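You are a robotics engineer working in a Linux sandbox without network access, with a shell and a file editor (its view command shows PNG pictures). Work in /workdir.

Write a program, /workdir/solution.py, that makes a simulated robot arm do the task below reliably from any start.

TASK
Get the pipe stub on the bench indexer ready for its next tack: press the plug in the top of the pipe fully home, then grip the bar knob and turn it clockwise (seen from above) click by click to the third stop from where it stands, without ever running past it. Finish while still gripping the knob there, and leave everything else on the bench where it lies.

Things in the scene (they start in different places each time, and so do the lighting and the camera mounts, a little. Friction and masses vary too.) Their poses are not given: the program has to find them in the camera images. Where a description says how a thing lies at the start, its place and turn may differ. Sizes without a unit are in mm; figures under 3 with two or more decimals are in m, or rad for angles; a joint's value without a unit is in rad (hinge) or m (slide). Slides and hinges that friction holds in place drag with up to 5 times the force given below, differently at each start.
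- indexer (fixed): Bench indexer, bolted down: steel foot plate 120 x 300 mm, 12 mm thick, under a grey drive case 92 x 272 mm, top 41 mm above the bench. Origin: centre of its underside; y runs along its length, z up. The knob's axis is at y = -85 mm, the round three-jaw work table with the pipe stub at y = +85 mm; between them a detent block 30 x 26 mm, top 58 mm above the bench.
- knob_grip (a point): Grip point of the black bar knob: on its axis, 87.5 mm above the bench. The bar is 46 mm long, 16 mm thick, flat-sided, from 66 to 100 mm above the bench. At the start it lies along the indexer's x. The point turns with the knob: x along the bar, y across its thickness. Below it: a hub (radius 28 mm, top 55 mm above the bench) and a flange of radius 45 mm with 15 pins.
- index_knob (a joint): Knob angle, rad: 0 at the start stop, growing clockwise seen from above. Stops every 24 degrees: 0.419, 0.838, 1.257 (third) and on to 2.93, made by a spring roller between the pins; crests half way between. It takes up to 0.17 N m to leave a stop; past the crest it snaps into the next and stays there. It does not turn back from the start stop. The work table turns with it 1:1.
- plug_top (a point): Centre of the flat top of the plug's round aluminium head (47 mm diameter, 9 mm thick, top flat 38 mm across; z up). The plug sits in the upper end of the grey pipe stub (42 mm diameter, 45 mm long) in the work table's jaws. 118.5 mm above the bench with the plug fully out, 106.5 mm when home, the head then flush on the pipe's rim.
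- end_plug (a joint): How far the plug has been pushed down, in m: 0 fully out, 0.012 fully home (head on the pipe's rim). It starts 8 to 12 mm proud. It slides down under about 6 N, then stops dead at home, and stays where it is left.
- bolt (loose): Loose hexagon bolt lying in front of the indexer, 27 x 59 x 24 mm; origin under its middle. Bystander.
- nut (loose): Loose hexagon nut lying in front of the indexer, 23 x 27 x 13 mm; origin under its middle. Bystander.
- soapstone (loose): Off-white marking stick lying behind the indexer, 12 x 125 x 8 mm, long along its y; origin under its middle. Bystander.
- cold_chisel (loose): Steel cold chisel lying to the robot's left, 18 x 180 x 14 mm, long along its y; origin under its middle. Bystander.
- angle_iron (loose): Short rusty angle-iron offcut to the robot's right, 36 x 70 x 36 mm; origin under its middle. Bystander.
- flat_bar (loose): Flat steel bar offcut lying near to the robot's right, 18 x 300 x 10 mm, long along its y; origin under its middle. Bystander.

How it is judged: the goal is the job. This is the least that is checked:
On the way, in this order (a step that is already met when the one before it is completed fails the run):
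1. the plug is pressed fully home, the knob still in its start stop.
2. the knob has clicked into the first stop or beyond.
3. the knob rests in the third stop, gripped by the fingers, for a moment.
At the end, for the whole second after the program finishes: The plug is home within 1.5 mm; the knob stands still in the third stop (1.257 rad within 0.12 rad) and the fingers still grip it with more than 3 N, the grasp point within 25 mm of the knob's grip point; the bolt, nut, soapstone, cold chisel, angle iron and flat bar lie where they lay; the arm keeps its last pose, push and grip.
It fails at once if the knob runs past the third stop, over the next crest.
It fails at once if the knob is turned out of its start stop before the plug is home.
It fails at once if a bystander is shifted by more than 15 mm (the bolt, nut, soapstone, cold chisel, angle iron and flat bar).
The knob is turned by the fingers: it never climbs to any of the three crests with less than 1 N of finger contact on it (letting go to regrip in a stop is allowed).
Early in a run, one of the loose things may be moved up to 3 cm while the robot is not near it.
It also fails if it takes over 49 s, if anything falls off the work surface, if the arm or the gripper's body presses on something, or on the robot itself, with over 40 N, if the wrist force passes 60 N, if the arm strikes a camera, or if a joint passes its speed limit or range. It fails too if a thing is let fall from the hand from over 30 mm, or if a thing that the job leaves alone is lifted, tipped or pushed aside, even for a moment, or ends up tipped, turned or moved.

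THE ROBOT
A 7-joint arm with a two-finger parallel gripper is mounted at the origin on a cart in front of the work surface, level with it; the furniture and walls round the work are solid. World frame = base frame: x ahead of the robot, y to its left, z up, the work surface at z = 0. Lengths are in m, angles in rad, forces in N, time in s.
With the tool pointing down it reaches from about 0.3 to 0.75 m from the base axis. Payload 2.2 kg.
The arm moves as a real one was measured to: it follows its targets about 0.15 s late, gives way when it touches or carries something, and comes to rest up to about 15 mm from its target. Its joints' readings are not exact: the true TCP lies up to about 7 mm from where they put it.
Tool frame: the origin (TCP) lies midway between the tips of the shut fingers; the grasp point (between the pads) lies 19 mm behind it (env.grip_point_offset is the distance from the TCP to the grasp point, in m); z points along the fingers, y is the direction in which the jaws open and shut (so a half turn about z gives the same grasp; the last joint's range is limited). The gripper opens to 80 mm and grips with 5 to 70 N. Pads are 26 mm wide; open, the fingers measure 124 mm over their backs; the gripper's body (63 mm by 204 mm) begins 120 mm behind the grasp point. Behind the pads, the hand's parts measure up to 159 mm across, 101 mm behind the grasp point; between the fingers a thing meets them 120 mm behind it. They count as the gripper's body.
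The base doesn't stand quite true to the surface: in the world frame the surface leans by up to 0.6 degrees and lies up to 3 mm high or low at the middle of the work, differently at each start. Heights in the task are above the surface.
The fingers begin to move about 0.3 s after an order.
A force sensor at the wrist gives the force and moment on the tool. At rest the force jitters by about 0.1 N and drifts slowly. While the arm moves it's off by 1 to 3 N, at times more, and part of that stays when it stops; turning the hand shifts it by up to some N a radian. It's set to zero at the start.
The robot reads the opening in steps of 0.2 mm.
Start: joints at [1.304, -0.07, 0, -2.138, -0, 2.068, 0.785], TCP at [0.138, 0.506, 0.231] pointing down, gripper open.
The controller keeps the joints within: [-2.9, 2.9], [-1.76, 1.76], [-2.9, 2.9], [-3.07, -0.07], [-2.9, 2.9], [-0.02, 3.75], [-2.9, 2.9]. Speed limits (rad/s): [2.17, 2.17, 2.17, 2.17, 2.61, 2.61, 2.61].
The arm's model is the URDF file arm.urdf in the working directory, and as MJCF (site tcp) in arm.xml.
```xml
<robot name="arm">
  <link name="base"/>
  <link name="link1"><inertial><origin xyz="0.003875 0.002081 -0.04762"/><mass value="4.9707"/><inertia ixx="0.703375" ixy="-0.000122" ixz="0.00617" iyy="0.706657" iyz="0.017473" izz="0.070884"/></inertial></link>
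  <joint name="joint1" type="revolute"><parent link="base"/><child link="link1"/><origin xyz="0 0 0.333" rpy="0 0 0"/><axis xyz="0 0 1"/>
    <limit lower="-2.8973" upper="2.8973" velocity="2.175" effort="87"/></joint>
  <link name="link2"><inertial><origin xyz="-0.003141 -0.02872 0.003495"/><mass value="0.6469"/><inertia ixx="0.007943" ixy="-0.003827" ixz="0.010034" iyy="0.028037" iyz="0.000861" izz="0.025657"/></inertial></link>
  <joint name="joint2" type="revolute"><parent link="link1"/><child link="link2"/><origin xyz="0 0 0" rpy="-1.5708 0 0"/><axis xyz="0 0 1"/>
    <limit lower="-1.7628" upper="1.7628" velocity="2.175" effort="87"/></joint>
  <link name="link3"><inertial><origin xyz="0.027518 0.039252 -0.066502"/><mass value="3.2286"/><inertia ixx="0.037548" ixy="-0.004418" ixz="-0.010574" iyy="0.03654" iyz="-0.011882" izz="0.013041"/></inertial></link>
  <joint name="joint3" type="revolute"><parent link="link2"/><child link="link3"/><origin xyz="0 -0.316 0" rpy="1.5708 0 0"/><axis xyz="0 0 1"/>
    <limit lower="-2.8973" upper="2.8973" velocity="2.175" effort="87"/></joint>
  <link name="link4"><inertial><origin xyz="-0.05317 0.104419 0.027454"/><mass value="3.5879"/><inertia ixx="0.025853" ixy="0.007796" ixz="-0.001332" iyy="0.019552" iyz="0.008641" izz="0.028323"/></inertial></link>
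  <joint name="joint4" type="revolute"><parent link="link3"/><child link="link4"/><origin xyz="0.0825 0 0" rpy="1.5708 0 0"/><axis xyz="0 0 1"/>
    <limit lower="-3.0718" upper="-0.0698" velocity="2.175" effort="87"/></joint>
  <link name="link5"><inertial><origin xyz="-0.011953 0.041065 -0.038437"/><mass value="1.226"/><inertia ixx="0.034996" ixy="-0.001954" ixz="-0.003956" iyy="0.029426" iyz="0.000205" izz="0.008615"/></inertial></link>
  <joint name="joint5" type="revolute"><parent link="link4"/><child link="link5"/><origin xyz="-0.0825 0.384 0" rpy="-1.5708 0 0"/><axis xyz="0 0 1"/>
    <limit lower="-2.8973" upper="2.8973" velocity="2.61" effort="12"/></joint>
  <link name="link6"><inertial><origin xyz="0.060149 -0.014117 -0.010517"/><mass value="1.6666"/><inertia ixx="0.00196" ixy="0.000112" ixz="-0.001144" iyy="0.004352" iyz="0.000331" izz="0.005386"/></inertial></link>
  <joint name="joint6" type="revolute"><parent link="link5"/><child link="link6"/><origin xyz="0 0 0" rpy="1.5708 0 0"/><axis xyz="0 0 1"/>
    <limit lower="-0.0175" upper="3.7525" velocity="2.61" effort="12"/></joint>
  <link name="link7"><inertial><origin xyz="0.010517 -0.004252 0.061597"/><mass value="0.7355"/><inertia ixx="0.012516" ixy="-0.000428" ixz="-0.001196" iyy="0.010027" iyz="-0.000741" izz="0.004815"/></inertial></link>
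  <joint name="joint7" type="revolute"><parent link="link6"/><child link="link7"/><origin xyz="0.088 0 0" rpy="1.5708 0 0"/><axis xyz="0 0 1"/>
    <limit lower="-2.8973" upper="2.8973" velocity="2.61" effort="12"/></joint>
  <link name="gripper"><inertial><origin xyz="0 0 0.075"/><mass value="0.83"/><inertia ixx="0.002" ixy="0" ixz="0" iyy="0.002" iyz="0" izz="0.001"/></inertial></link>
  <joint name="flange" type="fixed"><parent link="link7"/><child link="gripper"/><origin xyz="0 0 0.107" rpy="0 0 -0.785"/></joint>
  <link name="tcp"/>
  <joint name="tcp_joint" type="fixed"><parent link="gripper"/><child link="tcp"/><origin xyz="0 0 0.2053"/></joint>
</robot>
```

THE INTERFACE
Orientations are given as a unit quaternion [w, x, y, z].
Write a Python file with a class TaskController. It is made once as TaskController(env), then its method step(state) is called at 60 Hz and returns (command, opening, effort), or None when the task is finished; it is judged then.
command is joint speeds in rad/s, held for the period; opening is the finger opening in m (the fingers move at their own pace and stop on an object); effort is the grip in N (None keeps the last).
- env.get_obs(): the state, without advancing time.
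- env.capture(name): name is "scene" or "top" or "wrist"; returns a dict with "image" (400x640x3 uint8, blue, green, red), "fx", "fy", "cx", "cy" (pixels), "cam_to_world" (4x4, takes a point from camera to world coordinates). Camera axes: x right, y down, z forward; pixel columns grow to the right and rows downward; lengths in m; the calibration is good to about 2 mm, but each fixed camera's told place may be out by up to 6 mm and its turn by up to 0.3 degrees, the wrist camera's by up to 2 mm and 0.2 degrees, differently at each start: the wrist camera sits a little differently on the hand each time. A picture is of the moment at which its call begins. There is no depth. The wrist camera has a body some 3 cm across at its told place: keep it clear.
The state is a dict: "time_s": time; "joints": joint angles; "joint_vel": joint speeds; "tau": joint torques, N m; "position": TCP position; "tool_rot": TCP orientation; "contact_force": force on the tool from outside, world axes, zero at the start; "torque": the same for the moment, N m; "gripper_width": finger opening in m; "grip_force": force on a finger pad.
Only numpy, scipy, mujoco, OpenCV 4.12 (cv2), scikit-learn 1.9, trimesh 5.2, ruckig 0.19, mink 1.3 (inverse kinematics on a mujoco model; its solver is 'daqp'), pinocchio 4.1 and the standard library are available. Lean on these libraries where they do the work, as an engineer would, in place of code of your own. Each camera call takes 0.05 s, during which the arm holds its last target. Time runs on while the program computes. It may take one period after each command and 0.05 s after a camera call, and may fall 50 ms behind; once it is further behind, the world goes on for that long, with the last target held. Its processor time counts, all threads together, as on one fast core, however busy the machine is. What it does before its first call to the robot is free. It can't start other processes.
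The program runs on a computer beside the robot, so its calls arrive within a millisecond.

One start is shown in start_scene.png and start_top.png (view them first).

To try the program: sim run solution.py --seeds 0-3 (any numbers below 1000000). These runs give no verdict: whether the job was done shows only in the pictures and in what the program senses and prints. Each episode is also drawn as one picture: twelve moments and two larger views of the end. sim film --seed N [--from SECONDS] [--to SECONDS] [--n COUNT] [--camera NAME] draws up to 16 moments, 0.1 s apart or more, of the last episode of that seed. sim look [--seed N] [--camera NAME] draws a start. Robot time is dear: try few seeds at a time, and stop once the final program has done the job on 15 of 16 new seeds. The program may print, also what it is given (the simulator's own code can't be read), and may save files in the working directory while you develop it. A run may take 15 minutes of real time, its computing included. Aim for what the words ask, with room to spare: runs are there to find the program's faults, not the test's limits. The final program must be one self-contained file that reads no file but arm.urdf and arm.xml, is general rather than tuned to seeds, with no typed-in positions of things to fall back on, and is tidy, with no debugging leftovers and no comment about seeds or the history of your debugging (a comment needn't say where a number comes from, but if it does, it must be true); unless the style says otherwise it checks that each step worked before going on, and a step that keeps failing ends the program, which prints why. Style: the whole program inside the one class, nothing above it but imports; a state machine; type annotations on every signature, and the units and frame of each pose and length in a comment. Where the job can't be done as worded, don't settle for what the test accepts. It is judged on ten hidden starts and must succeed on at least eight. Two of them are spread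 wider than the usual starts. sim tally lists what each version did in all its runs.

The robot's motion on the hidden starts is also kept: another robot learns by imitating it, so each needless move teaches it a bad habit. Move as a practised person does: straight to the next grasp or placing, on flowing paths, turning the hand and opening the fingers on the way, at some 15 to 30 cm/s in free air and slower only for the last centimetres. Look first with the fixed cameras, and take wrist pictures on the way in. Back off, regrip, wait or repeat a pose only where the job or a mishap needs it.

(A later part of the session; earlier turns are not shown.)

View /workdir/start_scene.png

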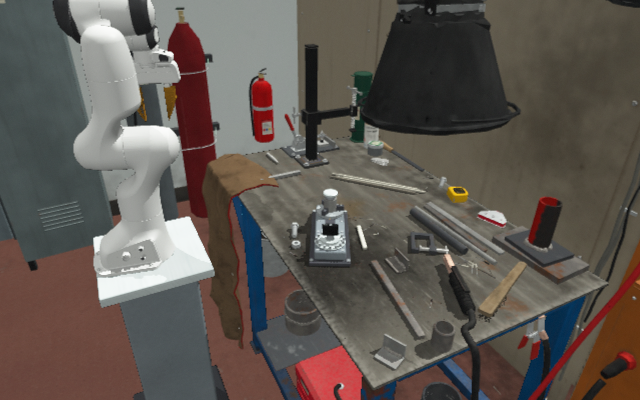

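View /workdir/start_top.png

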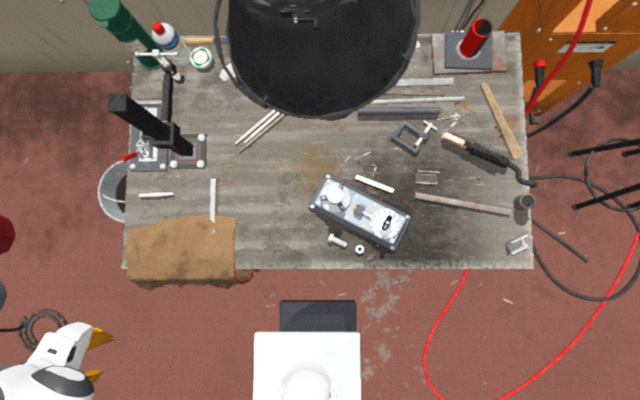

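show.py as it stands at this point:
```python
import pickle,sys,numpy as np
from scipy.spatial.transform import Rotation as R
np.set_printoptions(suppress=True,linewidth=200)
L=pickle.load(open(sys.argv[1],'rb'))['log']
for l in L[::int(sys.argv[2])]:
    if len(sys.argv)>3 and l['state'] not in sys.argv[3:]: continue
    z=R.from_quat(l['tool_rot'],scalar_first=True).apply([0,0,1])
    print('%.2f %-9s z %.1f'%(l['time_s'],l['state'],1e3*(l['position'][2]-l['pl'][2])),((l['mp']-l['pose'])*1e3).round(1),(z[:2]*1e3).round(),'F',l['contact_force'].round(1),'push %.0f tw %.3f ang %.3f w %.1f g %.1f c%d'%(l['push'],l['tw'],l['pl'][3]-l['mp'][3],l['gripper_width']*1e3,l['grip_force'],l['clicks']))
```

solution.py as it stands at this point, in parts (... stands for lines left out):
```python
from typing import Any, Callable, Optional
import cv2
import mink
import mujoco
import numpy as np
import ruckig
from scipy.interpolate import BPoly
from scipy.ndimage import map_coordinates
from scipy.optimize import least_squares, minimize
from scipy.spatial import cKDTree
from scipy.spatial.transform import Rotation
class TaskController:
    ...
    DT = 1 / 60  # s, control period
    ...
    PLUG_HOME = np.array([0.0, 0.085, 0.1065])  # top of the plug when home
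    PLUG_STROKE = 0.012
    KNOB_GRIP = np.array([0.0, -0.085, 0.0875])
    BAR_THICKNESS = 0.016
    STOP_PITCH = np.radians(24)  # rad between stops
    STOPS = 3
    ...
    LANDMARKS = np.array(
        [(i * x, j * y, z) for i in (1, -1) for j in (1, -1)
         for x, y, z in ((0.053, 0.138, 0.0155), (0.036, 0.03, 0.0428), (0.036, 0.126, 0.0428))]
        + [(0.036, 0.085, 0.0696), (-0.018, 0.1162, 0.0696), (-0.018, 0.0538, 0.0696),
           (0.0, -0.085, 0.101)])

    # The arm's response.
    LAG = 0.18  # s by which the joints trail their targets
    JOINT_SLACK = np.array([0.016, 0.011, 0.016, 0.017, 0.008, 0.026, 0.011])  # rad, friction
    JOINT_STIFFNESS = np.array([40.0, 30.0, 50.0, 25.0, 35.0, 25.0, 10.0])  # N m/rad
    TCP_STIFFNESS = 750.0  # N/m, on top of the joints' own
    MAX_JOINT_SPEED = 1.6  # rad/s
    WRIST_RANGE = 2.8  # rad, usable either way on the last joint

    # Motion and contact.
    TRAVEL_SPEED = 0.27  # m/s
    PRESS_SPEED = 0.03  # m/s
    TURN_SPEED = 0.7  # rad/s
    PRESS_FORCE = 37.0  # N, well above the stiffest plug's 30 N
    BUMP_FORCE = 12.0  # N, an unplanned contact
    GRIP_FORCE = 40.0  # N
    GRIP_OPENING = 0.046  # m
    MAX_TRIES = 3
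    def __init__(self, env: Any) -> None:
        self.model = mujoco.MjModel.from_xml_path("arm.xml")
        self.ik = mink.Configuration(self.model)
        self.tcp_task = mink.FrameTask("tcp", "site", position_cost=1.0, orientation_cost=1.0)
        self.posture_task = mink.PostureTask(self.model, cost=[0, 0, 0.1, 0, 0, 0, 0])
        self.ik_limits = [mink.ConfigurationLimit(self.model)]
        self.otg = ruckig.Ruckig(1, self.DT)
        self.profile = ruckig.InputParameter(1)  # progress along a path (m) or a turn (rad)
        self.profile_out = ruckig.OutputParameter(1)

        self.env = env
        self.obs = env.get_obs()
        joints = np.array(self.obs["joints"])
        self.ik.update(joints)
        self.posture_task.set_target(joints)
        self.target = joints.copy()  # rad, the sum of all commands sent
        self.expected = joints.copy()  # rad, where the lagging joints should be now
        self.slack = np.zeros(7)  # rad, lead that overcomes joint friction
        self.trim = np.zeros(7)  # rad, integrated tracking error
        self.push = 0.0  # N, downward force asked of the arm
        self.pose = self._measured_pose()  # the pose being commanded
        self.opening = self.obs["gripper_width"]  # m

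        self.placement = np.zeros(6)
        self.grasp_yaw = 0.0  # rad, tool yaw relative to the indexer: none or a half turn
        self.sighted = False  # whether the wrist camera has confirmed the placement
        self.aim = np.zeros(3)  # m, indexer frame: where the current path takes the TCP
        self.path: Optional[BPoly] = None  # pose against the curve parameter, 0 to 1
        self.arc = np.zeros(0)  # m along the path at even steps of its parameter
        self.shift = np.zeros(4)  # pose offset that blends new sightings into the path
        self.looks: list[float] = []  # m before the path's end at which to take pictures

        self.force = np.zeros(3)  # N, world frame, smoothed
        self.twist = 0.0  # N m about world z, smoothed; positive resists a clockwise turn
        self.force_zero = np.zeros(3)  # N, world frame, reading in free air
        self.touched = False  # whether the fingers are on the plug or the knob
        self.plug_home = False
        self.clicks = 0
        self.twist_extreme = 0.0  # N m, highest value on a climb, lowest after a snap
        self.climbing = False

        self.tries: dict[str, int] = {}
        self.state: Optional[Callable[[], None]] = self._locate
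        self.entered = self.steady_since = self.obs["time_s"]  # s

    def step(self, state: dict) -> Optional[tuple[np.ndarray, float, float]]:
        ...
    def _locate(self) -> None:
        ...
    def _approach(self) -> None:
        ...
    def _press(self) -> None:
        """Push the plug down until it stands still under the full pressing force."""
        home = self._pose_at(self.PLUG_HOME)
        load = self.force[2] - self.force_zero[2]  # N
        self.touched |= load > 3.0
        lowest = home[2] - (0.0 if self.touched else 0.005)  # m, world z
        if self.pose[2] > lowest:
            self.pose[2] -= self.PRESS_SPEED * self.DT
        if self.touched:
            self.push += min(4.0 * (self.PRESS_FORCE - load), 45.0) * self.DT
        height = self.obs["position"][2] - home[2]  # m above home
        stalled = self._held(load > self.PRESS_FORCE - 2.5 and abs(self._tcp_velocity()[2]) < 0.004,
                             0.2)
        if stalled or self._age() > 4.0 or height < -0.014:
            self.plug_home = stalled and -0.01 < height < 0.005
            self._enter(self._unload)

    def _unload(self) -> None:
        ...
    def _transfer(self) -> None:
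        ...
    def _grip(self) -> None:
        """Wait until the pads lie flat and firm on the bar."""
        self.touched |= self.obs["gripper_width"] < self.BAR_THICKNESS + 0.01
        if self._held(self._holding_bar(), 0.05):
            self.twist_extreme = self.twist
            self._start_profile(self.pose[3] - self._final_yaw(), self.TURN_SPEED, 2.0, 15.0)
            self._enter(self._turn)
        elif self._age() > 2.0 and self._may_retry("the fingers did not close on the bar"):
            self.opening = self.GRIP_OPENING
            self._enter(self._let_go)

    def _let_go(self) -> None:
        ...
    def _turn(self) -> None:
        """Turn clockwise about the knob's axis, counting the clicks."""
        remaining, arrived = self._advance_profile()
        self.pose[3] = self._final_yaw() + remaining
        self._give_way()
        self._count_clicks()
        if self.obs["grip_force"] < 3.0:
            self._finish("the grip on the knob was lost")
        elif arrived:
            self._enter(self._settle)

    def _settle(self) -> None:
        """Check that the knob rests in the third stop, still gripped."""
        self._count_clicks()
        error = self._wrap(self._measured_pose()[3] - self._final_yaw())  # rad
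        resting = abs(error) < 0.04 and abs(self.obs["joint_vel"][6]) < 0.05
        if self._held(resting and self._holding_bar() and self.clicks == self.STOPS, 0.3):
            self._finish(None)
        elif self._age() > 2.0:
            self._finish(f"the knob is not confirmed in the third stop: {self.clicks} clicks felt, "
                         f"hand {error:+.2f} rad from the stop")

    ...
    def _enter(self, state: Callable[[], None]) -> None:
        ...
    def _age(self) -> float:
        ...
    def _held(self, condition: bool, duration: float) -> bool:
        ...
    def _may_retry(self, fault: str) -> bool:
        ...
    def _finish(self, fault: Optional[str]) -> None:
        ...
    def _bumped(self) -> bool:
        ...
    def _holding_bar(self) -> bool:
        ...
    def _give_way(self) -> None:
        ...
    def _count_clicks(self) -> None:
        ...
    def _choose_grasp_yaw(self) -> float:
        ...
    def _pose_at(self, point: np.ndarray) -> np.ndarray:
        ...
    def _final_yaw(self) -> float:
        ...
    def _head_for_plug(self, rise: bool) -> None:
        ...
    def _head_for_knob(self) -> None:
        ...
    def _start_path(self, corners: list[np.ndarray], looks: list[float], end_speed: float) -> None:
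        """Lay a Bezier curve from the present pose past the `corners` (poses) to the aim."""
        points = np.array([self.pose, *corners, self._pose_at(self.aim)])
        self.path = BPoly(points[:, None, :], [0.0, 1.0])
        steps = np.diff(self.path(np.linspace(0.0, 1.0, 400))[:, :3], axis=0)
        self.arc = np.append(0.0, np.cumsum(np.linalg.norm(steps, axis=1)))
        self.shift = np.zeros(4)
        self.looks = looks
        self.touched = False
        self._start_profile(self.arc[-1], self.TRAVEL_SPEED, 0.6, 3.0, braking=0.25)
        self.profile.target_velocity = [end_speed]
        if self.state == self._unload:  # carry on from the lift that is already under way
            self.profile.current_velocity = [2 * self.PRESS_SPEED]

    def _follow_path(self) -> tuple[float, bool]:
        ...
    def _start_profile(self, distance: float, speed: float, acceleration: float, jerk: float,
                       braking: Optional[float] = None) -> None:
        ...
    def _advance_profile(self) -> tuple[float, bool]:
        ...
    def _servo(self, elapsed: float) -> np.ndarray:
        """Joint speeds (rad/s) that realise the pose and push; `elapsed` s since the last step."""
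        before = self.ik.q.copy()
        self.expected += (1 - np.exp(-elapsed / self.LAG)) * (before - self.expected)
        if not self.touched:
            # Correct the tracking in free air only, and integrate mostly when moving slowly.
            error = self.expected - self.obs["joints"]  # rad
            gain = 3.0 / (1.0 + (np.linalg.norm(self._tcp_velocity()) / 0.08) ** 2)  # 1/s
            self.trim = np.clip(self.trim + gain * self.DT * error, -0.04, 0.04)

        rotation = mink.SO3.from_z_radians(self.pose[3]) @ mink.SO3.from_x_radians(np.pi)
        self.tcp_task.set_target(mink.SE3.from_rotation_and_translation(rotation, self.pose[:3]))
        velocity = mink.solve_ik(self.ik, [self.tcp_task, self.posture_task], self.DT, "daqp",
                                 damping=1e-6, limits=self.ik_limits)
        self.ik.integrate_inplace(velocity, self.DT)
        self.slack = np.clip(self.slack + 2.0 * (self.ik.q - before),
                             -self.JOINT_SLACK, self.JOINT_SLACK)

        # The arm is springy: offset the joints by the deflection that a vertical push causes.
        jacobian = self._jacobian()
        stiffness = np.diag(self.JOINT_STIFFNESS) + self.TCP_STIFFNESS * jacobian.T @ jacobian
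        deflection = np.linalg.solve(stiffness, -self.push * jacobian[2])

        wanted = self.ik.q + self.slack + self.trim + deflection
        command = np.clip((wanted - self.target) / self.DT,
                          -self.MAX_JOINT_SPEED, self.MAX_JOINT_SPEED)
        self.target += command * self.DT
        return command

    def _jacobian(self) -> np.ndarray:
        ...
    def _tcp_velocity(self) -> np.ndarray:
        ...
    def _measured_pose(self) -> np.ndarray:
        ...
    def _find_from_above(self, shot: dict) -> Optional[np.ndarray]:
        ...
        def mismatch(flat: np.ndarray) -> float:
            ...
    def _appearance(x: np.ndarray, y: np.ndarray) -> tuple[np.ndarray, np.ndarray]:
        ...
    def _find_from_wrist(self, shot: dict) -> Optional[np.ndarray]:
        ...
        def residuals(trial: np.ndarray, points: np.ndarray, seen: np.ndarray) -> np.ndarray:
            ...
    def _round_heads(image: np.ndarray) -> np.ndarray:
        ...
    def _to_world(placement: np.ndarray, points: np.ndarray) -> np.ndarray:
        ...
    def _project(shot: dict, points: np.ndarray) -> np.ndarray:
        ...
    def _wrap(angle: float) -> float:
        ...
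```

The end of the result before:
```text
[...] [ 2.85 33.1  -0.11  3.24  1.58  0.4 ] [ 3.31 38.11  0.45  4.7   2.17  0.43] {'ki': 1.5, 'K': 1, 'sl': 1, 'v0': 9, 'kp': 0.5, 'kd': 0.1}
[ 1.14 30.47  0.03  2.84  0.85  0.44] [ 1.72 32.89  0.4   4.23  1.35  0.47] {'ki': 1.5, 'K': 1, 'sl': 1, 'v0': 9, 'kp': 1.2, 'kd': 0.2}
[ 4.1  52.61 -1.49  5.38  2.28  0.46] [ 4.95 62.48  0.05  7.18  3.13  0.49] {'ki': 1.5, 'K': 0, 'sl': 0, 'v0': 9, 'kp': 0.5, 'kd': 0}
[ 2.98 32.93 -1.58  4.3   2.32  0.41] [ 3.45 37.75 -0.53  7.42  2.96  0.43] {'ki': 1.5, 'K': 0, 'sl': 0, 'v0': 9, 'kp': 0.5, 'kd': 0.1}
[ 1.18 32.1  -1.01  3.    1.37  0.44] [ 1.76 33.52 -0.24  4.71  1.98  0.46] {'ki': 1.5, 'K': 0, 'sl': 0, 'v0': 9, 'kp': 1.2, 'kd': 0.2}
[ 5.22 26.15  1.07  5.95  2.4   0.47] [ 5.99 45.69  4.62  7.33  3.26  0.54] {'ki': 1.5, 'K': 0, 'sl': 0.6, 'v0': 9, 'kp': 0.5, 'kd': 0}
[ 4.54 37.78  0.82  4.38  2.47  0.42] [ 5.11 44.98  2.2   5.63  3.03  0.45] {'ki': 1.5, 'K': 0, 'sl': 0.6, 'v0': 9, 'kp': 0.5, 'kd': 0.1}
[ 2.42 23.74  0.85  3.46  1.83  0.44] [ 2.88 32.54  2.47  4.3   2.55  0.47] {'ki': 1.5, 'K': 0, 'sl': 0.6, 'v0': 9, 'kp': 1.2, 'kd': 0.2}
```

```bash
cd /workdir; python - <<'E'
s=open('solution.py').read()
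def rep(a,b):
    global s
    assert s.count(a)==1,a
    s=s.replace(a,b)
rep("""    JOINT_SLACK = np.array([0.016, 0.011, 0.016, 0.017, 0.008, 0.026, 0.011])  # rad, friction
""","""    WRIST_SLACK = 0.012  # rad by which friction stops the last joint short
""")
rep("""        self.expected = joints.copy()  # rad, where the lagging joints should be now
        self.slack = np.zeros(7)  # rad, lead that overcomes joint friction
""","""        self.halfway = joints.copy()  # rad, the planned joints after half of the lag
        self.expected = joints.copy()  # rad, after all of it: where the joints should be now
""")
rep("""        before = self.ik.q.copy()
        self.expected += (1 - np.exp(-elapsed / self.LAG)) * (before - self.expected)
""","""        blend = 1 - np.exp(-2 * elapsed / self.LAG)
        self.halfway += blend * (self.ik.q - self.halfway)
        self.expected += blend * (self.halfway - self.expected)
""")
rep("gain = 3.0 /","gain = 1.0 /")
rep("in free air only, and integrate mostly when moving slowly","in free air only, and mostly when moving slowly")
rep("""        self.slack = np.clip(self.slack + 2.0 * (self.ik.q - before),
                             -self.JOINT_SLACK, self.JOINT_SLACK)
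""","")
rep(" + self.slack","")
rep("""            self._start_profile(self.pose[3] - self._final_yaw(), self.TURN_SPEED, 2.0, 15.0)
""","""            turn = self.pose[3] - self._final_yaw() + self.WRIST_SLACK  # rad
            self._start_profile(turn, self.TURN_SPEED, 2.0, 15.0)
""")
rep("self._final_yaw() + remaining","self._final_yaw() - self.WRIST_SLACK + remaining")
rep("abs(error) < 0.04","abs(error) < 0.05")
open('solution.py','w').write(s)
E
cat solution.py tail.txt > dev.py; for s in 88 23 45; do sim run dev.py --seeds $s; done; python show.py data/r010.pk 5 | sed -n 25,85p;python show.py data/r011.pk 5 | sed -n 25,85p; python chk.py data/r01*.pk
```

```text
seed 88: ran (11.6 s)
  peaks (forces smoothed over 0.04 s; joint_speed as a share of its limit): {'wrist_N': 37.97, 'joint_speed': 0.28}
  printed:
    0.0 _approach plug  F [0. 0. 0.] w 0.0804 0
    look 2.08 [  1.6  -2.3   6.5  19.  -13.3  -3. ] 7 0.015
    look 2.6 [-1.1 -2.1 -0.5  0.7 -1.8 -1.1] 11 0.008
    3.2 _press plug [-8.  -1.4 24.4] F [ 0.4 -0.   0.7] w 0.0005 0
    4.93 _unload plug [-4.2  0.3 -3.4] F [-4.8 -0.9 37.4] w 0.0005 0
    5.23 _transfer plug  F [-4.1 -0.6  7.3] w 0.0005 0
    look 6.12 [-2.7 -3.1 -1.1 -0.2 -0.7  0. ] 11 0.008
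    6.95 _grip plug  F [-0.2 -0.   0.3] w 0.046 0
    7.45 _turn plug  F [-1.2 -1.   0.6] w 0.0139 0
    9.75 _settle plug  F [-1.8 -0.8  0. ] w 0.014 3
    Done: plug home, knob held in the third stop.
    10.25 None plug  F [-2.  -0.1  0.5] w 0.014 3
    data/r010.pk [ 0.6    0.037  0.005  0.447 -0.016 -0.004]
seed 88 drawn, picture: /workdir/pics/film_11_88.png
1 run
seed 23: ran (11.37 s)
  peaks (forces smoothed over 0.04 s; joint_speed as a share of its limit): {'wrist_N': 36.88, 'joint_speed': 0.28}
  printed:
    0.0 _approach plug  F [0. 0. 0.] w 0.0804 0
    look 1.72 [  5.4   6.8   8.1  25.  -15.8 -11.9] 8 0.011
    look 2.22 [-1.2 -2.5 -0.2 -1.4  1.6  0.8] 11 0.012
    2.83 _press plug [-5.5 -0.4 25.3] F [ 0.9 -0.2 -0. ] w 0.0005 0
    4.68 _unload plug [-4.   0.3 -5.3] F [-4.6 -1.4 36.6] w 0.0005 0
    4.98 _transfer plug  F [-3.7 -1.1  7.9] w 0.0005 0
    look 5.87 [-2.4 -4.4 -2.1  2.1  3.7 -6.9] 9 0.012
    6.7 _grip plug  F [-0.1 -0.3  0.2] w 0.046 0
    7.2 _turn plug  F [-0.6 -0.6  0.1] w 0.014 0
    9.5 _settle plug  F [-1.1 -0.2 -0.6] w 0.0139 3
    Done: plug home, knob held in the third stop.
    10.02 None plug  F [-1.   0.1 -0.6] w 0.0139 3
    data/r011.pk [ 0.502  0.084  0.006  0.701 -0.01  -0.018]
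seed 23 drawn, picture: /workdir/pics/film_12_23.png
1 run
seed 45: ran (11.23 s)
  peaks (forces smoothed over 0.04 s; joint_speed as a share of its limit): {'wrist_N': 36.61, 'joint_speed': 0.28}
  printed:
    0.0 _approach plug  F [0. 0. 0.] w 0.0804 0
    look 1.75 [  0.9   8.    5.8  19.3 -12.1   3.4] 10 0.012
    look 2.27 [-1.2 -2.5 -0.6  0.7 -2.3 -2.2] 11 0.012
    2.88 _press plug [-5.9 -1.9 24.8] F [-0.1 -0.5 -0.5] w 0.0005 0
    4.55 _unload plug [-3.8 -0.3 -2.4] F [-4.8 -1.8 36. ] w 0.0005 0
    4.85 _transfer plug  F [-3.6 -2.2  6.2] w 0.0005 0
    look 5.73 [-3.2 -2.5 -1.1 -0.  -0.3 -4.1] 9 0.012
    6.57 _grip plug  F [0.4 0.2 0.3] w 0.046 0
    7.07 _turn plug  F [-0.6 -1.8  0.6] w 0.014 0
    9.37 _settle plug  F [-0.5  0.5 -0.1] w 0.014 3
    Done: plug home, knob held in the third stop.
    9.88 None plug  F [-0.9  0.7  0.1] w 0.014 3
    data/r012.pk [ 0.486  0.091  0.004  0.013 -0.015 -0.003]
seed 45 drawn, picture: /workdir/pics/film_13_45.png
1 run
2.05 _approach z 212.1 [-40.1  22.6   9.8  57.4] [-4.  2.] F [-0.3 -1.  -0.3] push 0 tw -0.001 ang -0.248 w 0.5 g 0.0 c0
2.18 _approach z 199.6 [-29.7  15.4   6.3  30.2] [-2.  2.] F [ 0.9 -0.7 -0.2] push 0 tw -0.013 ang -0.176 w 0.5 g 0.0 c0
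2.27 _approach z 195.6 [-32.1  18.7   6.1  32.7] [-5. -0.] F [0.8 0.4 0.9] push 0 tw -0.008 ang -0.154 w 0.5 g 0.0 c0
2.35 _approach z 193.0 [-34.1  21.4   8.7  36.4] [-5. -1.] F [0.5 1.2 0.4] push 0 tw 0.008 ang -0.133 w 0.5 g 0.0 c0
2.43 _approach z 190.7 [-33.2  20.   12.5  35.9] [-3. -0.] F [0.9 0.2 0.2] push 0 tw 0.004 ang -0.109 w 0.5 g 0.0 c0
2.52 _approach z 186.9 [-30.5  16.   15.4  31.9] [-2. -0.] F [-0.3  0.1  0.2] push 0 tw -0.003 ang -0.085 w 0.5 g 0.0 c0
2.60 _approach z 181.4 [-27.1  11.8  16.9  26.2] [-2. -1.] F [ 0.  -2.7  1.3] push 0 tw 0.003 ang -0.061 w 0.5 g 0.0 c0
2.73 _approach z 169.0 [-18.3   5.3  12.7  10.7] [-6. -3.] F [ 0.  -2.7  0.2] push 0 tw -0.011 ang -0.032 w 0.5 g 0.0 c0
2.82 _approach z 162.4 [-17.2   6.3  14.1  11.3] [-9. -4.] F [-0.7  0.7  0.3] push 0 tw -0.003 ang -0.023 w 0.5 g 0.0 c0
2.90 _approach z 156.0 [-15.4   5.7  15.3   9.4] [-10.  -5.] F [-0.1  0.5  0.1] push 0 tw 0.004 ang -0.015 w 0.5 g 0.0 c0
2.98 _approach z 148.9 [-12.8   3.   14.8   3.8] [-10.  -5.] F [ 0.9 -0.1 -0. ] push 0 tw -0.006 ang -0.006 w 0.5 g 0.0 c0
3.07 _approach z 141.3 [-10.3   0.1  12.3  -2.1] [-11.  -5.] F [1.1 0.4 0.1] push 0 tw -0.012 ang 0.002 w 0.5 g 0.0 c0
3.15 _approach z 134.1 [-8.5 -1.3  8.6 -5.3] [-12.  -5.] F [-0.1 -0.7  1.1] push 0 tw -0.012 ang 0.005 w 0.5 g 0.0 c0
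3.23 _press    z 128.6 [-7.3 -1.3  5.4 -5.6] [-13.  -5.] F [0.  0.1 0.2] push 0 tw -0.004 ang 0.006 w 0.5 g 0.0 c0
3.32 _press    z 125.1 [-6.5 -0.5  4.5 -4.6] [-13.  -5.] F [ 0.1  0.1 -0.1] push 0 tw -0.005 ang 0.005 w 0.5 g 0.0 c0
3.40 _press    z 123.4 [-6.   0.3  5.3 -3.6] [-12.  -5.] F [-0.3  0.1 -0.1] push 0 tw -0.002 ang 0.004 w 0.5 g 0.0 c0
3.48 _press    z 122.4 [-5.4  0.6  6.7 -3.3] [-11.  -4.] F [-0.1 -0.4  0.3] push 0 tw 0.003 ang 0.003 w 0.5 g 0.0 c0
3.57 _press    z 121.0 [-4.7  0.5  7.8 -3.7] [-10.  -4.] F [-0.3 -0.5  0.2] push 0 tw -0.003 ang 0.004 w 0.5 g 0.0 c0
3.65 _press    z 118.8 [-4.1  0.4  8.2 -4.1] [-9. -4.] F [-0.5 -1.1  0.1] push 0 tw 0.000 ang 0.004 w 0.5 g 0.0 c0
3.73 _press    z 116.2 [-3.5  0.3  8.  -4.6] [-9. -4.] F [-2.2  0.3  7.4] push 0 tw -0.003 ang 0.005 w 0.5 g 4.3 c0
3.82 _press    z 115.9 [-3.5  0.4 10.3 -4.5] [-10.  -4.] F [-2.5 -0.9  6.7] push 4 tw -0.001 ang 0.005 w 0.5 g 3.7 c0
3.90 _press    z 115.6 [-3.6  0.3 10.  -4.5] [-10.  -4.] F [-2.1 -0.8  8.6] push 8 tw -0.004 ang 0.005 w 0.5 g 4.2 c0
3.98 _press    z 113.8 [-3.7  0.3  8.2 -4.5] [-11.  -4.] F [-2.2 -0.   9.3] push 11 tw -0.000 ang 0.005 w 0.5 g 4.4 c0
4.07 _press    z 110.3 [-3.7  0.4  4.6 -4.5] [-13.  -4.] F [-1.3 -0.3  9.2] push 15 tw -0.005 ang 0.005 w 0.5 g 4.6 c0
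4.15 _press    z 105.7 [-3.7  0.4  0.  -4.4] [-15.  -5.] F [-0.2  1.3  9. ] push 19 tw -0.001 ang 0.004 w 0.5 g 4.6 c0
4.23 _press    z 104.0 [-3.1  0.5 -1.7 -4.3] [-15.  -5.] F [-7.9 -1.9 19.9] push 22 tw -0.004 ang 0.004 w 0.5 g 9.3 c0
4.32 _press    z 103.8 [-3.4  0.5 -1.9 -4.4] [-16.  -5.] F [-5.6 -1.4 21.8] push 26 tw -0.008 ang 0.004 w 0.5 g 10.7 c0
4.40 _press    z 103.6 [-3.6  0.4 -2.  -4.4] [-16.  -5.] F [-4.8 -0.7 23.6] push 30 tw -0.005 ang 0.004 w 0.5 g 11.9 c0
4.48 _press    z 103.4 [-3.7  0.4 -2.3 -4.3] [-16.  -5.] F [-4.4 -0.9 27.5] push 34 tw 0.000 ang 0.004 w 0.5 g 13.6 c0
4.57 _press    z 103.2 [-3.8  0.4 -2.5 -4.4] [-17.  -5.] F [-4.7 -1.1 30.6] push 37 tw 0.002 ang 0.004 w 0.5 g 15.3 c0
4.65 _press    z 103.0 [-3.9  0.4 -2.7 -4.4] [-17.  -5.] F [-4.8 -1.2 33.6] push 39 tw -0.005 ang 0.004 w 0.5 g 16.9 c0
4.73 _press    z 102.8 [-3.9  0.4 -2.8 -4.4] [-17.  -5.] F [-4.8 -1.  35.8] push 40 tw -0.001 ang 0.004 w 0.5 g 17.9 c0
4.82 _press    z 102.8 [-3.9  0.4 -2.9 -4.4] [-17.  -5.] F [-4.7 -0.8 37.1] push 41 tw -0.004 ang 0.004 w 0.5 g 18.5 c0
4.90 _press    z 102.7 [-4.   0.4 -2.9 -4.4] [-18.  -5.] F [-4.9 -1.1 37.4] push 41 tw -0.001 ang 0.004 w 0.5 g 18.7 c0
4.98 _unload   z 102.7 [-4.   0.4 -4.4 -4.4] [-18.  -5.] F [-4.7 -0.9 37.6] push 32 tw -0.003 ang 0.004 w 0.5 g 18.8 c0
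5.07 _unload   z 103.0 [-3.6  0.4 -6.7 -4.3] [-17.  -5.] F [-6.8 -1.4 34. ] push 17 tw -0.002 ang 0.004 w 0.5 g 17.2 c0
5.15 _unload   z 104.0 [-3.1  0.6 -8.1 -4.3] [-15.  -5.] F [-7.5 -1.5 19.1] push 2 tw -0.003 ang 0.004 w 0.5 g 9.4 c0
5.23 _transfer z 105.3 [-2.5  0.6 -9.3 -4.4] [-13.  -4.] F [-2.2 -0.3  2.2] push 0 tw 0.007 ang 0.004 w 0.5 g 1.4 c0
5.32 _transfer z 107.9 [ -0.6   2.3 -11.8  -4.6] [-7. -3.] F [0.1 0.5 0.8] push 0 tw -0.004 ang 0.005 w 0.5 g 0.0 c0
5.40 _transfer z 111.5 [  0.6   6.8 -13.5  -5. ] [ 0. -1.] F [-0.3  0.4 -0.1] push 0 tw -0.004 ang 0.005 w 0.5 g 0.0 c0
5.48 _transfer z 116.0 [  0.1  14.3 -14.3  -7. ] [9. 0.] F [-0.2 -0.1  0.4] push 0 tw 0.002 ang 0.007 w 0.5 g 0.0 c0
5.57 _transfer z 121.5 [ -1.6  23.2 -13.8  -9.2] [19.  2.] F [-0.5  0.2  0.9] push 0 tw 0.002 ang 0.009 w 0.8 g 0.0 c0
5.65 _transfer z 127.5 [ -4.8  31.3 -12.  -10.9] [25.  3.] F [-1.4  1.3  0.5] push 0 tw 0.004 ang 0.011 w 6.6 g 0.0 c0
5.73 _transfer z 133.5 [ -8.2  36.4  -9.1 -12.8] [29.  3.] F [0.1 0.3 0.4] push 0 tw 0.005 ang 0.013 w 14.5 g 0.0 c0
5.82 _transfer z 139.5 [-11.1  37.6  -4.7 -14.9] [32.  3.] F [-1.  -1.1  0.7] push 0 tw 0.010 ang 0.015 w 22.8 g 0.0 c0
5.90 _transfer z 145.4 [-13.6  35.2   1.3 -16.8] [35.  2.] F [-1.1 -0.6  1.4] push 0 tw 0.002 ang 0.017 w 31.1 g 0.0 c0
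5.98 _transfer z 149.4 [-14.6  31.    7.2 -17.9] [37.  1.] F [ 0.3 -2.2  1.1] push 0 tw 0.000 ang 0.018 w 39.4 g 0.0 c0
6.07 _transfer z 150.0 [-14.3  26.4  12.2 -18.2] [38. -1.] F [-0.1 -0.9  0.4] push 0 tw -0.004 ang 0.018 w 44.8 g 0.0 c0
6.20 _transfer z 144.9 [ -7.4  13.5  14.6 -16.9] [36. -2.] F [ 1.5 -1.1 -0.4] push 0 tw 0.005 ang 0.017 w 46.0 g 0.0 c0
6.28 _transfer z 138.2 [ -4.8  10.6  19.6 -16.1] [32. -3.] F [ 0.7 -1.6  0.3] push 0 tw -0.010 ang 0.016 w 46.0 g 0.0 c0
6.37 _transfer z 130.0 [ -3.7   7.3  23.2 -14.2] [23. -3.] F [ 0.2 -1.   1.2] push 0 tw -0.008 ang 0.014 w 46.0 g 0.0 c0
6.45 _transfer z 119.6 [ -4.9   3.5  23.  -12.7] [ 9. -3.] F [-0.5 -0.3  1.9] push 0 tw -0.004 ang 0.013 w 46.0 g 0.0 c0
6.53 _transfer z 107.7 [ -6.7   0.9  19.8 -11.7] [-5. -2.] F [-0.5  1.5  0.3] push 0 tw -0.004 ang 0.012 w 46.0 g 0.0 c0
6.62 _transfer z 96.5 [ -6.9   0.2  15.3 -10.5] [-11.  -1.] F [ 0.1  0.1 -0. ] push 0 tw -0.014 ang 0.011 w 46.0 g 0.0 c0
6.70 _transfer z 87.2 [-6.3  0.9 11.1 -9.3] [-13.  -1.] F [-0.4  0.4 -0.9] push 0 tw -0.004 ang 0.009 w 46.0 g 0.0 c0
6.78 _transfer z 80.5 [-5.4  1.6  7.8 -8.2] [-13.  -0.] F [-0.2  0.5 -0.1] push 0 tw 0.006 ang 0.008 w 46.0 g 0.0 c0
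6.87 _transfer z 76.2 [-4.7  1.8  5.1 -7.8] [-12.  -0.] F [-0.5 -0.2  0.1] push 0 tw -0.006 ang 0.008 w 46.0 g 0.0 c0
6.95 _grip     z 73.9 [-4.1  1.7  2.9 -7.6] [-11.  -1.] F [-0.2 -0.1  0.1] push 0 tw -0.001 ang 0.008 w 46.0 g 0.0 c0
7.03 _grip     z 73.1 [-3.6  1.6  2.2 -7.2] [-9. -1.] F [-0.2 -0.2 -0.1] push 0 tw 0.005 ang 0.007 w 46.0 g 0.0 c0
7.12 _grip     z 73.3 [-3.1  1.4  2.3 -6.7] [-8. -1.] F [-0.7  0.2  0.4] push 0 tw -0.008 ang 0.007 w 41.2 g 0.0 c0
7.20 _grip     z 73.5 [-2.7  1.2  2.5 -6.2] [-7. -1.] F [-0.3  0.1 -0. ] push 0 tw 0.006 ang 0.006 w 33.6 g 0.0 c0
2.10 _approach z 192.1 [-29.3  19.3  15.4  22.9] [-8.  3.] F [-0.9 -2.9  0.1] push 0 tw 0.011 ang -0.073 w 0.5 g 0.0 c0
2.18 _approach z 185.9 [-26.2  15.7  17.1  19.4] [-6.  3.] F [-0.6 -1.1  2. ] push 0 tw 0.014 ang -0.054 w 0.5 g 0.0 c0
2.32 _approach z 173.6 [-17.    6.8  13.    5.4] [-7.  2.] F [ 1.1 -2.1  0.1] push 0 tw -0.003 ang -0.028 w 0.5 g 0.0 c0
2.40 _approach z 166.6 [-15.7   6.9  14.5   4.9] [-10.   0.] F [-0.7  0.3 -0.5] push 0 tw 0.006 ang -0.017 w 0.5 g 0.0 c0
2.48 _approach z 160.1 [-14.4   6.7  16.3   2.2] [-11.  -0.] F [0.2 1.3 0. ] push 0 tw 0.002 ang -0.008 w 0.5 g 0.0 c0
2.57 _approach z 153.4 [-12.    4.6  16.8  -2.6] [-12.  -1.] F [ 0.6 -0.8 -0.1] push 0 tw 0.003 ang 0.000 w 0.5 g 0.0 c0
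2.65 _approach z 146.1 [-9.1  1.8 15.4 -7.4] [-13.  -2.] F [ 0.2 -0.2 -0.4] push 0 tw 0.012 ang 0.007 w 0.5 g 0.0 c0
2.73 _approach z 138.6 [ -6.7  -0.1  12.2 -10.8] [-14.  -3.] F [ 0.5 -0.8  0.8] push 0 tw 0.006 ang 0.011 w 0.5 g 0.0 c0
2.82 _approach z 132.0 [ -5.4  -0.5   8.3 -12.2] [-16.  -4.] F [ 0.5 -0.5  0.1] push 0 tw 0.004 ang 0.012 w 0.5 g 0.0 c0
2.90 _press    z 127.1 [ -4.8   0.    5.6 -11.4] [-16.  -4.] F [ 0.1 -0.7 -0.9] push 0 tw 0.014 ang 0.011 w 0.5 g 0.0 c0
2.98 _press    z 124.4 [ -4.3   0.7   5.3 -10.4] [-16.  -4.] F [ 0.1 -0.1 -0.2] push 0 tw 0.003 ang 0.010 w 0.5 g 0.0 c0
3.07 _press    z 122.9 [-4.   1.1  6.4 -9.8] [-14.  -4.] F [0.2 0.1 0. ] push 0 tw 0.009 ang 0.010 w 0.5 g 0.0 c0
3.15 _press    z 121.5 [-3.8  1.   7.5 -9.8] [-12.  -3.] F [-0.6 -0.4  0.2] push 0 tw 0.006 ang 0.010 w 0.5 g 0.0 c0
3.23 _press    z 119.6 [-3.7  0.8  8.1 -9.6] [-10.  -3.] F [0.2 0.1 0.3] push 0 tw 0.007 ang 0.010 w 0.5 g 0.0 c0
3.32 _press    z 117.1 [-3.6  0.5  8.1 -9. ] [-9. -2.] F [-0.3  0.1  0.9] push 0 tw 0.006 ang 0.009 w 0.5 g 0.0 c0
3.40 _press    z 114.3 [-3.4  0.4  7.7 -8.4] [-9. -2.] F [-0.4  0.2  0.3] push 0 tw 0.003 ang 0.008 w 0.5 g 0.1 c0
3.48 _press    z 113.3 [-3.2  0.5  7.8 -7.6] [-8. -2.] F [-3.1 -1.  10. ] push 3 tw 0.009 ang 0.008 w 0.5 g 4.5 c0
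3.57 _press    z 113.3 [-3.2  0.4  7.8 -7.1] [-8. -2.] F [-3.4 -0.9 10.2] push 7 tw 0.001 ang 0.007 w 0.5 g 5.1 c0
3.65 _press    z 113.1 [-3.3  0.4  7.6 -6.8] [-8. -2.] F [-2.8 -1.  11.8] push 10 tw 0.007 ang 0.007 w 0.5 g 5.6 c0
3.73 _press    z 112.2 [-3.4  0.4  6.7 -6.7] [-8. -2.] F [-2.4 -1.1 12.3] push 14 tw 0.009 ang 0.007 w 0.5 g 5.8 c0
3.82 _press    z 109.7 [-3.5  0.3  4.2 -6.6] [-9. -3.] F [-2.  -0.6 12.5] push 18 tw 0.006 ang 0.007 w 0.5 g 6.0 c0
3.90 _press    z 106.1 [-3.5  0.3  0.6 -6.6] [-10.  -3.] F [-1.8 -0.9 12.3] push 22 tw 0.009 ang 0.007 w 0.5 g 6.1 c0
3.98 _press    z 102.0 [-3.5  0.3 -3.6 -6.6] [-13.  -4.] F [-1.2 -1.  12.4] push 26 tw 0.006 ang 0.007 w 0.5 g 6.1 c0
4.07 _press    z 101.0 [-3.   0.5 -4.6 -6.5] [-13.  -4.] F [-8.  -2.8 25.4] push 29 tw 0.011 ang 0.007 w 0.5 g 12.2 c0
4.15 _press    z 100.8 [-3.2  0.4 -4.7 -6.5] [-13.  -4.] F [-6.1 -2.  27.7] push 33 tw 0.006 ang 0.007 w 0.5 g 13.7 c0
4.23 _press    z 100.7 [-3.4  0.4 -4.8 -6.4] [-13.  -4.] F [-5.2 -1.5 29. ] push 36 tw 0.007 ang 0.006 w 0.5 g 14.3 c0
4.32 _press    z 100.6 [-3.5  0.3 -4.9 -6.5] [-14.  -4.] F [-4.8 -1.4 30.4] push 38 tw 0.007 ang 0.006 w 0.5 g 15.0 c0
4.40 _press    z 100.5 [-3.5  0.3 -5.1 -6.5] [-14.  -5.] F [-4.8 -1.4 33. ] push 40 tw 0.004 ang 0.006 w 0.5 g 16.4 c0
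4.48 _press    z 100.4 [-3.6  0.3 -5.2 -6.5] [-14.  -5.] F [-5.  -1.3 34.7] push 41 tw 0.010 ang 0.006 w 0.5 g 17.2 c0
4.57 _press    z 100.3 [-3.6  0.3 -5.2 -6.5] [-14.  -5.] F [-4.8 -1.5 36. ] push 42 tw 0.006 ang 0.007 w 0.5 g 17.8 c0
4.65 _press    z 100.3 [-3.6  0.3 -5.3 -6.5] [-14.  -5.] F [-4.6 -1.2 36.7] push 42 tw 0.000 ang 0.006 w 0.5 g 18.1 c0
4.73 _unload   z 100.2 [-3.7  0.3 -6.8 -6.5] [-14.  -5.] F [-4.6 -1.5 37. ] push 33 tw 0.000 ang 0.006 w 0.5 g 18.3 c0
4.82 _unload   z 100.4 [-3.4  0.3 -9.1 -6.5] [-14.  -5.] F [-5.8 -1.7 34.3] push 18 tw -0.000 ang 0.006 w 0.5 g 17.0 c0
4.90 _unload   z 101.4 [ -2.8   0.5 -10.7  -6.5] [-12.  -4.] F [-7.5 -2.7 19.4] push 3 tw 0.002 ang 0.006 w 0.5 g 9.4 c0
4.98 _transfer z 102.5 [ -2.3   0.7 -12.   -6.5] [-10.  -3.] F [-1.3 -0.   3.1] push 0 tw 0.013 ang 0.006 w 0.5 g 1.4 c0
5.07 _transfer z 105.5 [ -0.7   2.5 -14.1  -6.5] [-3. -1.] F [-0.4  0.3  0.9] push 0 tw 0.015 ang 0.006 w 0.5 g 0.0 c0
5.15 _transfer z 110.0 [ -0.    6.9 -14.9  -6.4] [6. 3.] F [-0.5  0.3  0.1] push 0 tw 0.009 ang 0.006 w 0.5 g 0.0 c0
5.23 _transfer z 115.2 [ -1.9  13.7 -15.2  -6.1] [17.  6.] F [ 0.   0.1 -0.5] push 0 tw 0.015 ang 0.006 w 0.5 g 0.0 c0
5.32 _transfer z 121.0 [ -6.8  21.2 -14.6  -6.2] [24.  8.] F [-1.   0.4  0.4] push 0 tw 0.010 ang 0.006 w 0.8 g 0.0 c0
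5.40 _transfer z 127.3 [-12.9  28.  -12.6  -6.9] [28.  9.] F [-0.3 -0.3  0.4] push 0 tw 0.021 ang 0.007 w 6.6 g 0.0 c0
5.48 _transfer z 133.9 [-17.9  32.4  -9.1  -8.5] [31.  9.] F [-0.7  0.5 -1.7] push 0 tw 0.021 ang 0.008 w 14.5 g 0.0 c0
5.57 _transfer z 141.1 [-21.8  33.4  -3.6 -10.4] [36.  9.] F [-0.8  0.2 -0.5] push 0 tw 0.012 ang 0.010 w 22.8 g 0.0 c0
5.65 _transfer z 147.5 [-23.8  31.3   2.8 -12.1] [41.  9.] F [-1.2  0.9 -0.1] push 0 tw 0.009 ang 0.012 w 31.1 g 0.0 c0
5.73 _transfer z 151.2 [-23.6  27.7   8.3 -13.1] [45.  8.] F [-1.5 -0.1  1.9] push 0 tw 0.005 ang 0.013 w 39.4 g 0.0 c0
5.82 _transfer z 151.3 [-21.9  23.6  13.  -13.3] [46.  6.] F [-0.8 -1.1  0.7] push 0 tw -0.001 ang 0.013 w 44.8 g 0.0 c0
5.95 _transfer z 147.1 [-11.6  12.6  15.2 -12.9] [42.  3.] F [-2.9 -1.2  1.4] push 0 tw -0.002 ang 0.014 w 46.0 g 0.0 c0
6.03 _transfer z 140.3 [ -8.4  10.4  20.2 -12.7] [34.  2.] F [-0.3 -0.6  1.6] push 0 tw 0.003 ang 0.013 w 46.0 g 0.0 c0
6.12 _transfer z 132.1 [ -6.8   7.3  23.9 -10.7] [22.  1.] F [ 0.7 -0.3  2.4] push 0 tw 0.021 ang 0.011 w 46.0 g 0.0 c0
6.20 _transfer z 121.7 [-7.4  3.3 23.8 -9.2] [ 6. -0.] F [ 1.1 -1.   1.6] push 0 tw 0.004 ang 0.009 w 46.0 g 0.0 c0
6.28 _transfer z 109.9 [-7.6  0.5 20.7 -7.9] [-4. -1.] F [-1.2  0.1  1.2] push 0 tw -0.001 ang 0.008 w 46.0 g 0.0 c0
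6.37 _transfer z 98.6 [-7.2 -0.2 16.2 -6.5] [-9. -1.] F [ 1.8 -1.4 -0.4] push 0 tw 0.002 ang 0.007 w 46.0 g 0.0 c0
6.45 _transfer z 89.2 [-6.4  0.3 11.9 -5.1] [-11.  -1.] F [-0.5  0.6  0.3] push 0 tw 0.014 ang 0.005 w 46.0 g 0.0 c0
6.53 _transfer z 82.3 [-5.6  1.1  8.3 -4. ] [-12.  -1.] F [-0.5 -0.3  0.1] push 0 tw 0.008 ang 0.004 w 46.0 g 0.0 c0
6.62 _transfer z 77.8 [-4.7  1.4  5.4 -3.5] [-11.  -1.] F [-0.3 -0.9 -0.2] push 0 tw 0.015 ang 0.004 w 46.0 g 0.0 c0
6.70 _grip     z 75.2 [-4.1  1.3  3.1 -3.4] [-10.  -1.] F [ 0.5 -0.2  0.1] push 0 tw 0.010 ang 0.003 w 46.0 g 0.0 c0
6.78 _grip     z 74.3 [-3.5  1.2  2.2 -3.3] [-9. -1.] F [-0.2 -0.7 -0.1] push 0 tw 0.010 ang 0.003 w 46.0 g 0.0 c0
6.87 _grip     z 74.5 [-3.   1.   2.3 -3.1] [-7. -1.] F [-0.3 -0.2 -0.5] push 0 tw 0.022 ang 0.003 w 41.2 g 0.0 c0
6.95 _grip     z 74.5 [-2.6  0.9  2.4 -2.9] [-6. -1.] F [-0.1 -0.5 -0.2] push 0 tw 0.009 ang 0.003 w 33.6 g 0.0 c0
7.03 _grip     z 74.6 [-2.4  0.8  2.5 -2.7] [-5. -1.] F [-0.1 -0.5 -0.4] push 0 tw 0.007 ang 0.003 w 25.3 g 0.0 c0
7.12 _grip     z 74.6 [-2.2  0.7  2.5 -2.4] [-5. -1.] F [-0.1 -0.5 -0.3] push 0 tw 0.016 ang 0.002 w 17.1 g 0.1 c0
7.20 _turn     z 74.7 [-1.9  0.5  2.6 -1.8] [-4. -1.] F [-0.7 -1.7  0.2] push 0 tw 0.036 ang 0.002 w 14.0 g 40.0 c0
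data/r010.pk travel 13.4 slideF 9.0 tw -0.09..0.21 ang 1.248 pressTw 0.019 lm 4 miss 2.7px grip 40 Fend 2.1
data/r011.pk travel 13.5 slideF 12.6 tw -0.08..0.21 ang 1.245 pressTw 0.018 lm 5 miss 3.4px grip 40 Fend 1.1
data/r012.pk travel 12.9 slideF 12.3 tw -0.11..0.20 ang 1.253 pressTw 0.026 lm 5 miss 3.0px grip 40 Fend 1.3
```

```bash
cd /workdir; python - <<'E'
s=open('solution.py').read()
def rep(a,b):
    global s
    assert s.count(a)==1,a
    s=s.replace(a,b)
rep("""        lowest = home[2] - (0.0 if self.touched else 0.005)  # m, world z
""","""        lowest = home[2] - (0.0 if self.touched else 0.015)  # m, world z
""")
rep("PRESS_SPEED = 0.03","PRESS_SPEED = 0.04")
rep("[2 * self.PRESS_SPEED]","[self.PRESS_SPEED]")
rep("        self.plug_home = False\n","        self.plug_is_home = False\n")
s=s.replace("self.plug_home","self.plug_is_home")
rep("        self.climbing = False\n","        self.climbing = False  # whether the knob's resistance is rising\n")
open('solution.py','w').write(s)
E
cat solution.py tail.txt > dev.py
cat dev.py - > faultA.py <<'E'
_B2=TaskController
class TaskController(_B2):
    n=0;pf=0;gf=0;bf=0
    def _find_from_wrist(s,shot):
        s.n+=1
        if s.n<=2: return None
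        r=super()._find_from_wrist(shot)
        return r
    def _unload(s):
        if not s.pf: s.plug_is_home=False
        super()._unload()
        if s.state!=s._unload: s.pf=1
    def _holding_bar(s): return super()._holding_bar() and 'the fingers did not close on the bar' in s.tries
    def _head_for_knob(s):
        super()._head_for_knob()
        if not s.bf: s.aim=s.aim+[0,.026,0]; s.bf=1
E
cat dev.py - > faultB.py <<'E'
_B2=TaskController
class TaskController(_B2):
    WRIST_RANGE=2.2
E
sim run faultA.py --seeds 5; sim run faultB.py --seeds 12; python chk.py data/r013.pk data/r014.pk
```

```text
seed 5: ran (21.18 s)
  peaks (forces smoothed over 0.04 s; joint_speed as a share of its limit): {'wrist_N': 37.4, 'joint_speed': 0.29}
  printed:
    0.0 _approach plug  F [0. 0. 0.] w 0.0804 0
    Trying again: the wrist camera does not show the indexer.
    look 3.67 [ 8.9 -3.2  1.2 25.9 -7.   4.5] 12 0.015
    4.25 _press plug [-5.4  2.4 26.4] F [ 1.2 -0.2  0.2] w 0.0005 0
    5.88 _unload plug [-4.4  1.9 -1.5] F [-2.9 -0.3 37. ] w 0.0005 0
    Trying again: the plug did not stop at its home height.
    6.18 _approach plug  F [-2.5 -0.5  5.9] w 0.0005 0
    look 6.97 [-0.2 -0.2  0.2  0.3 -0.   0.8] 13 0.012
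    7.55 _press plug [-4.5  0.9 26.5] F [ 0.4 -0.5 -0.1] w 0.0005 0
    9.23 _unload plug [-3.   0.5 -1.7] F [-4.  -0.3 36.7] w 0.0005 0
    9.53 _transfer plug  F [-2.9 -0.6  6.8] w 0.0005 0
    look 10.45 [-2.  -0.2 -0.3  1.3 -2.6 -0.8] 10 0.012
    Trying again: the fingers met something on the way to the knob.
    look 11.6 [-1.   0.1 -0.3 -0.8 -3.1 -2.6] 10 0.012
    12.43 _grip plug  F [ 1.  -0.5 -0. ] w 0.046 0
    Trying again: the fingers did not close on the bar.
    14.45 _let_go plug  F [0.5 0.  0.3] w 0.014 0
    15.08 _transfer plug  F [ 0.5 -0.5  0.2] w 0.0428 0
    look 15.72 [-0.6 -0.1 -0.2 -0.7  0.5  1.6] 9 0.012
    16.55 _grip plug  F [ 0.9 -0.6 -0.4] w 0.046 0
    17.03 _turn plug  F [0.6 0.3 1. ] w 0.014 0
    19.33 _settle plug  F [-1.7  1.   1.9] w 0.014 3
    Done: plug home, knob held in the third stop.
    19.83 None plug  F [-1.3  1.2  2.3] w 0.014 3
    data/r013.pk [ 0.515 -0.093  0.001 -0.321 -0.012  0.004]
seed 5 drawn, picture: /workdir/pics/film_14_5.png
1 run
seed 12: ran (12.4 s)
  peaks (forces smoothed over 0.04 s; joint_speed as a share of its limit): {'wrist_N': 37.49, 'joint_speed': 0.43}
  printed:
    0.0 _approach plug  F [0. 0. 0.] w 0.0804 0
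    look 2.17 None 0 0.008
    look 2.67 None 0 0.012
    Trying again: the wrist camera does not show the indexer.
    look 3.47 [  6.8  -4.    4.5  20.7 -17.4   5.5] 11 0.015
    4.05 _press plug [-5.1  1.  26.5] F [-0.2  1.   0.4] w 0.0005 0
    5.72 _unload plug [-4.1  0.6 -3.7] F [-4.  -0.5 37. ] w 0.0005 0
    6.02 _transfer plug  F [-3.  -0.4  5.8] w 0.0005 0
    look 6.92 [-2.2  0.2  0.1  0.6 -0.9  1.1] 8 0.012
    7.77 _grip plug  F [ 0.  -0.1 -0. ] w 0.046 0
    8.25 _turn plug  F [-1.7  0.9  2.6] w 0.0139 0
    10.55 _settle plug  F [-0.8  0.9 -1.9] w 0.014 3
    Done: plug home, knob held in the third stop.
    11.05 None plug  F [-0.8  0.8 -2.1] w 0.014 3
    data/r014.pk [ 0.526  0.025  0.005 -0.642 -0.018  0.007]
seed 12 drawn, picture: /workdir/pics/film_15_12.png
1 run
data/r013.pk travel 11.0 slideF 6.2 tw -0.13..0.18 ang 1.245 pressTw 0.031 lm 6 miss 3.1px grip 40 Fend 2.9
data/r014.pk travel 12.4 slideF 9.4 tw -0.09..0.20 ang 1.243 pressTw 0.027 lm 4 miss 1.3px grip 40 Fend 2.4
```

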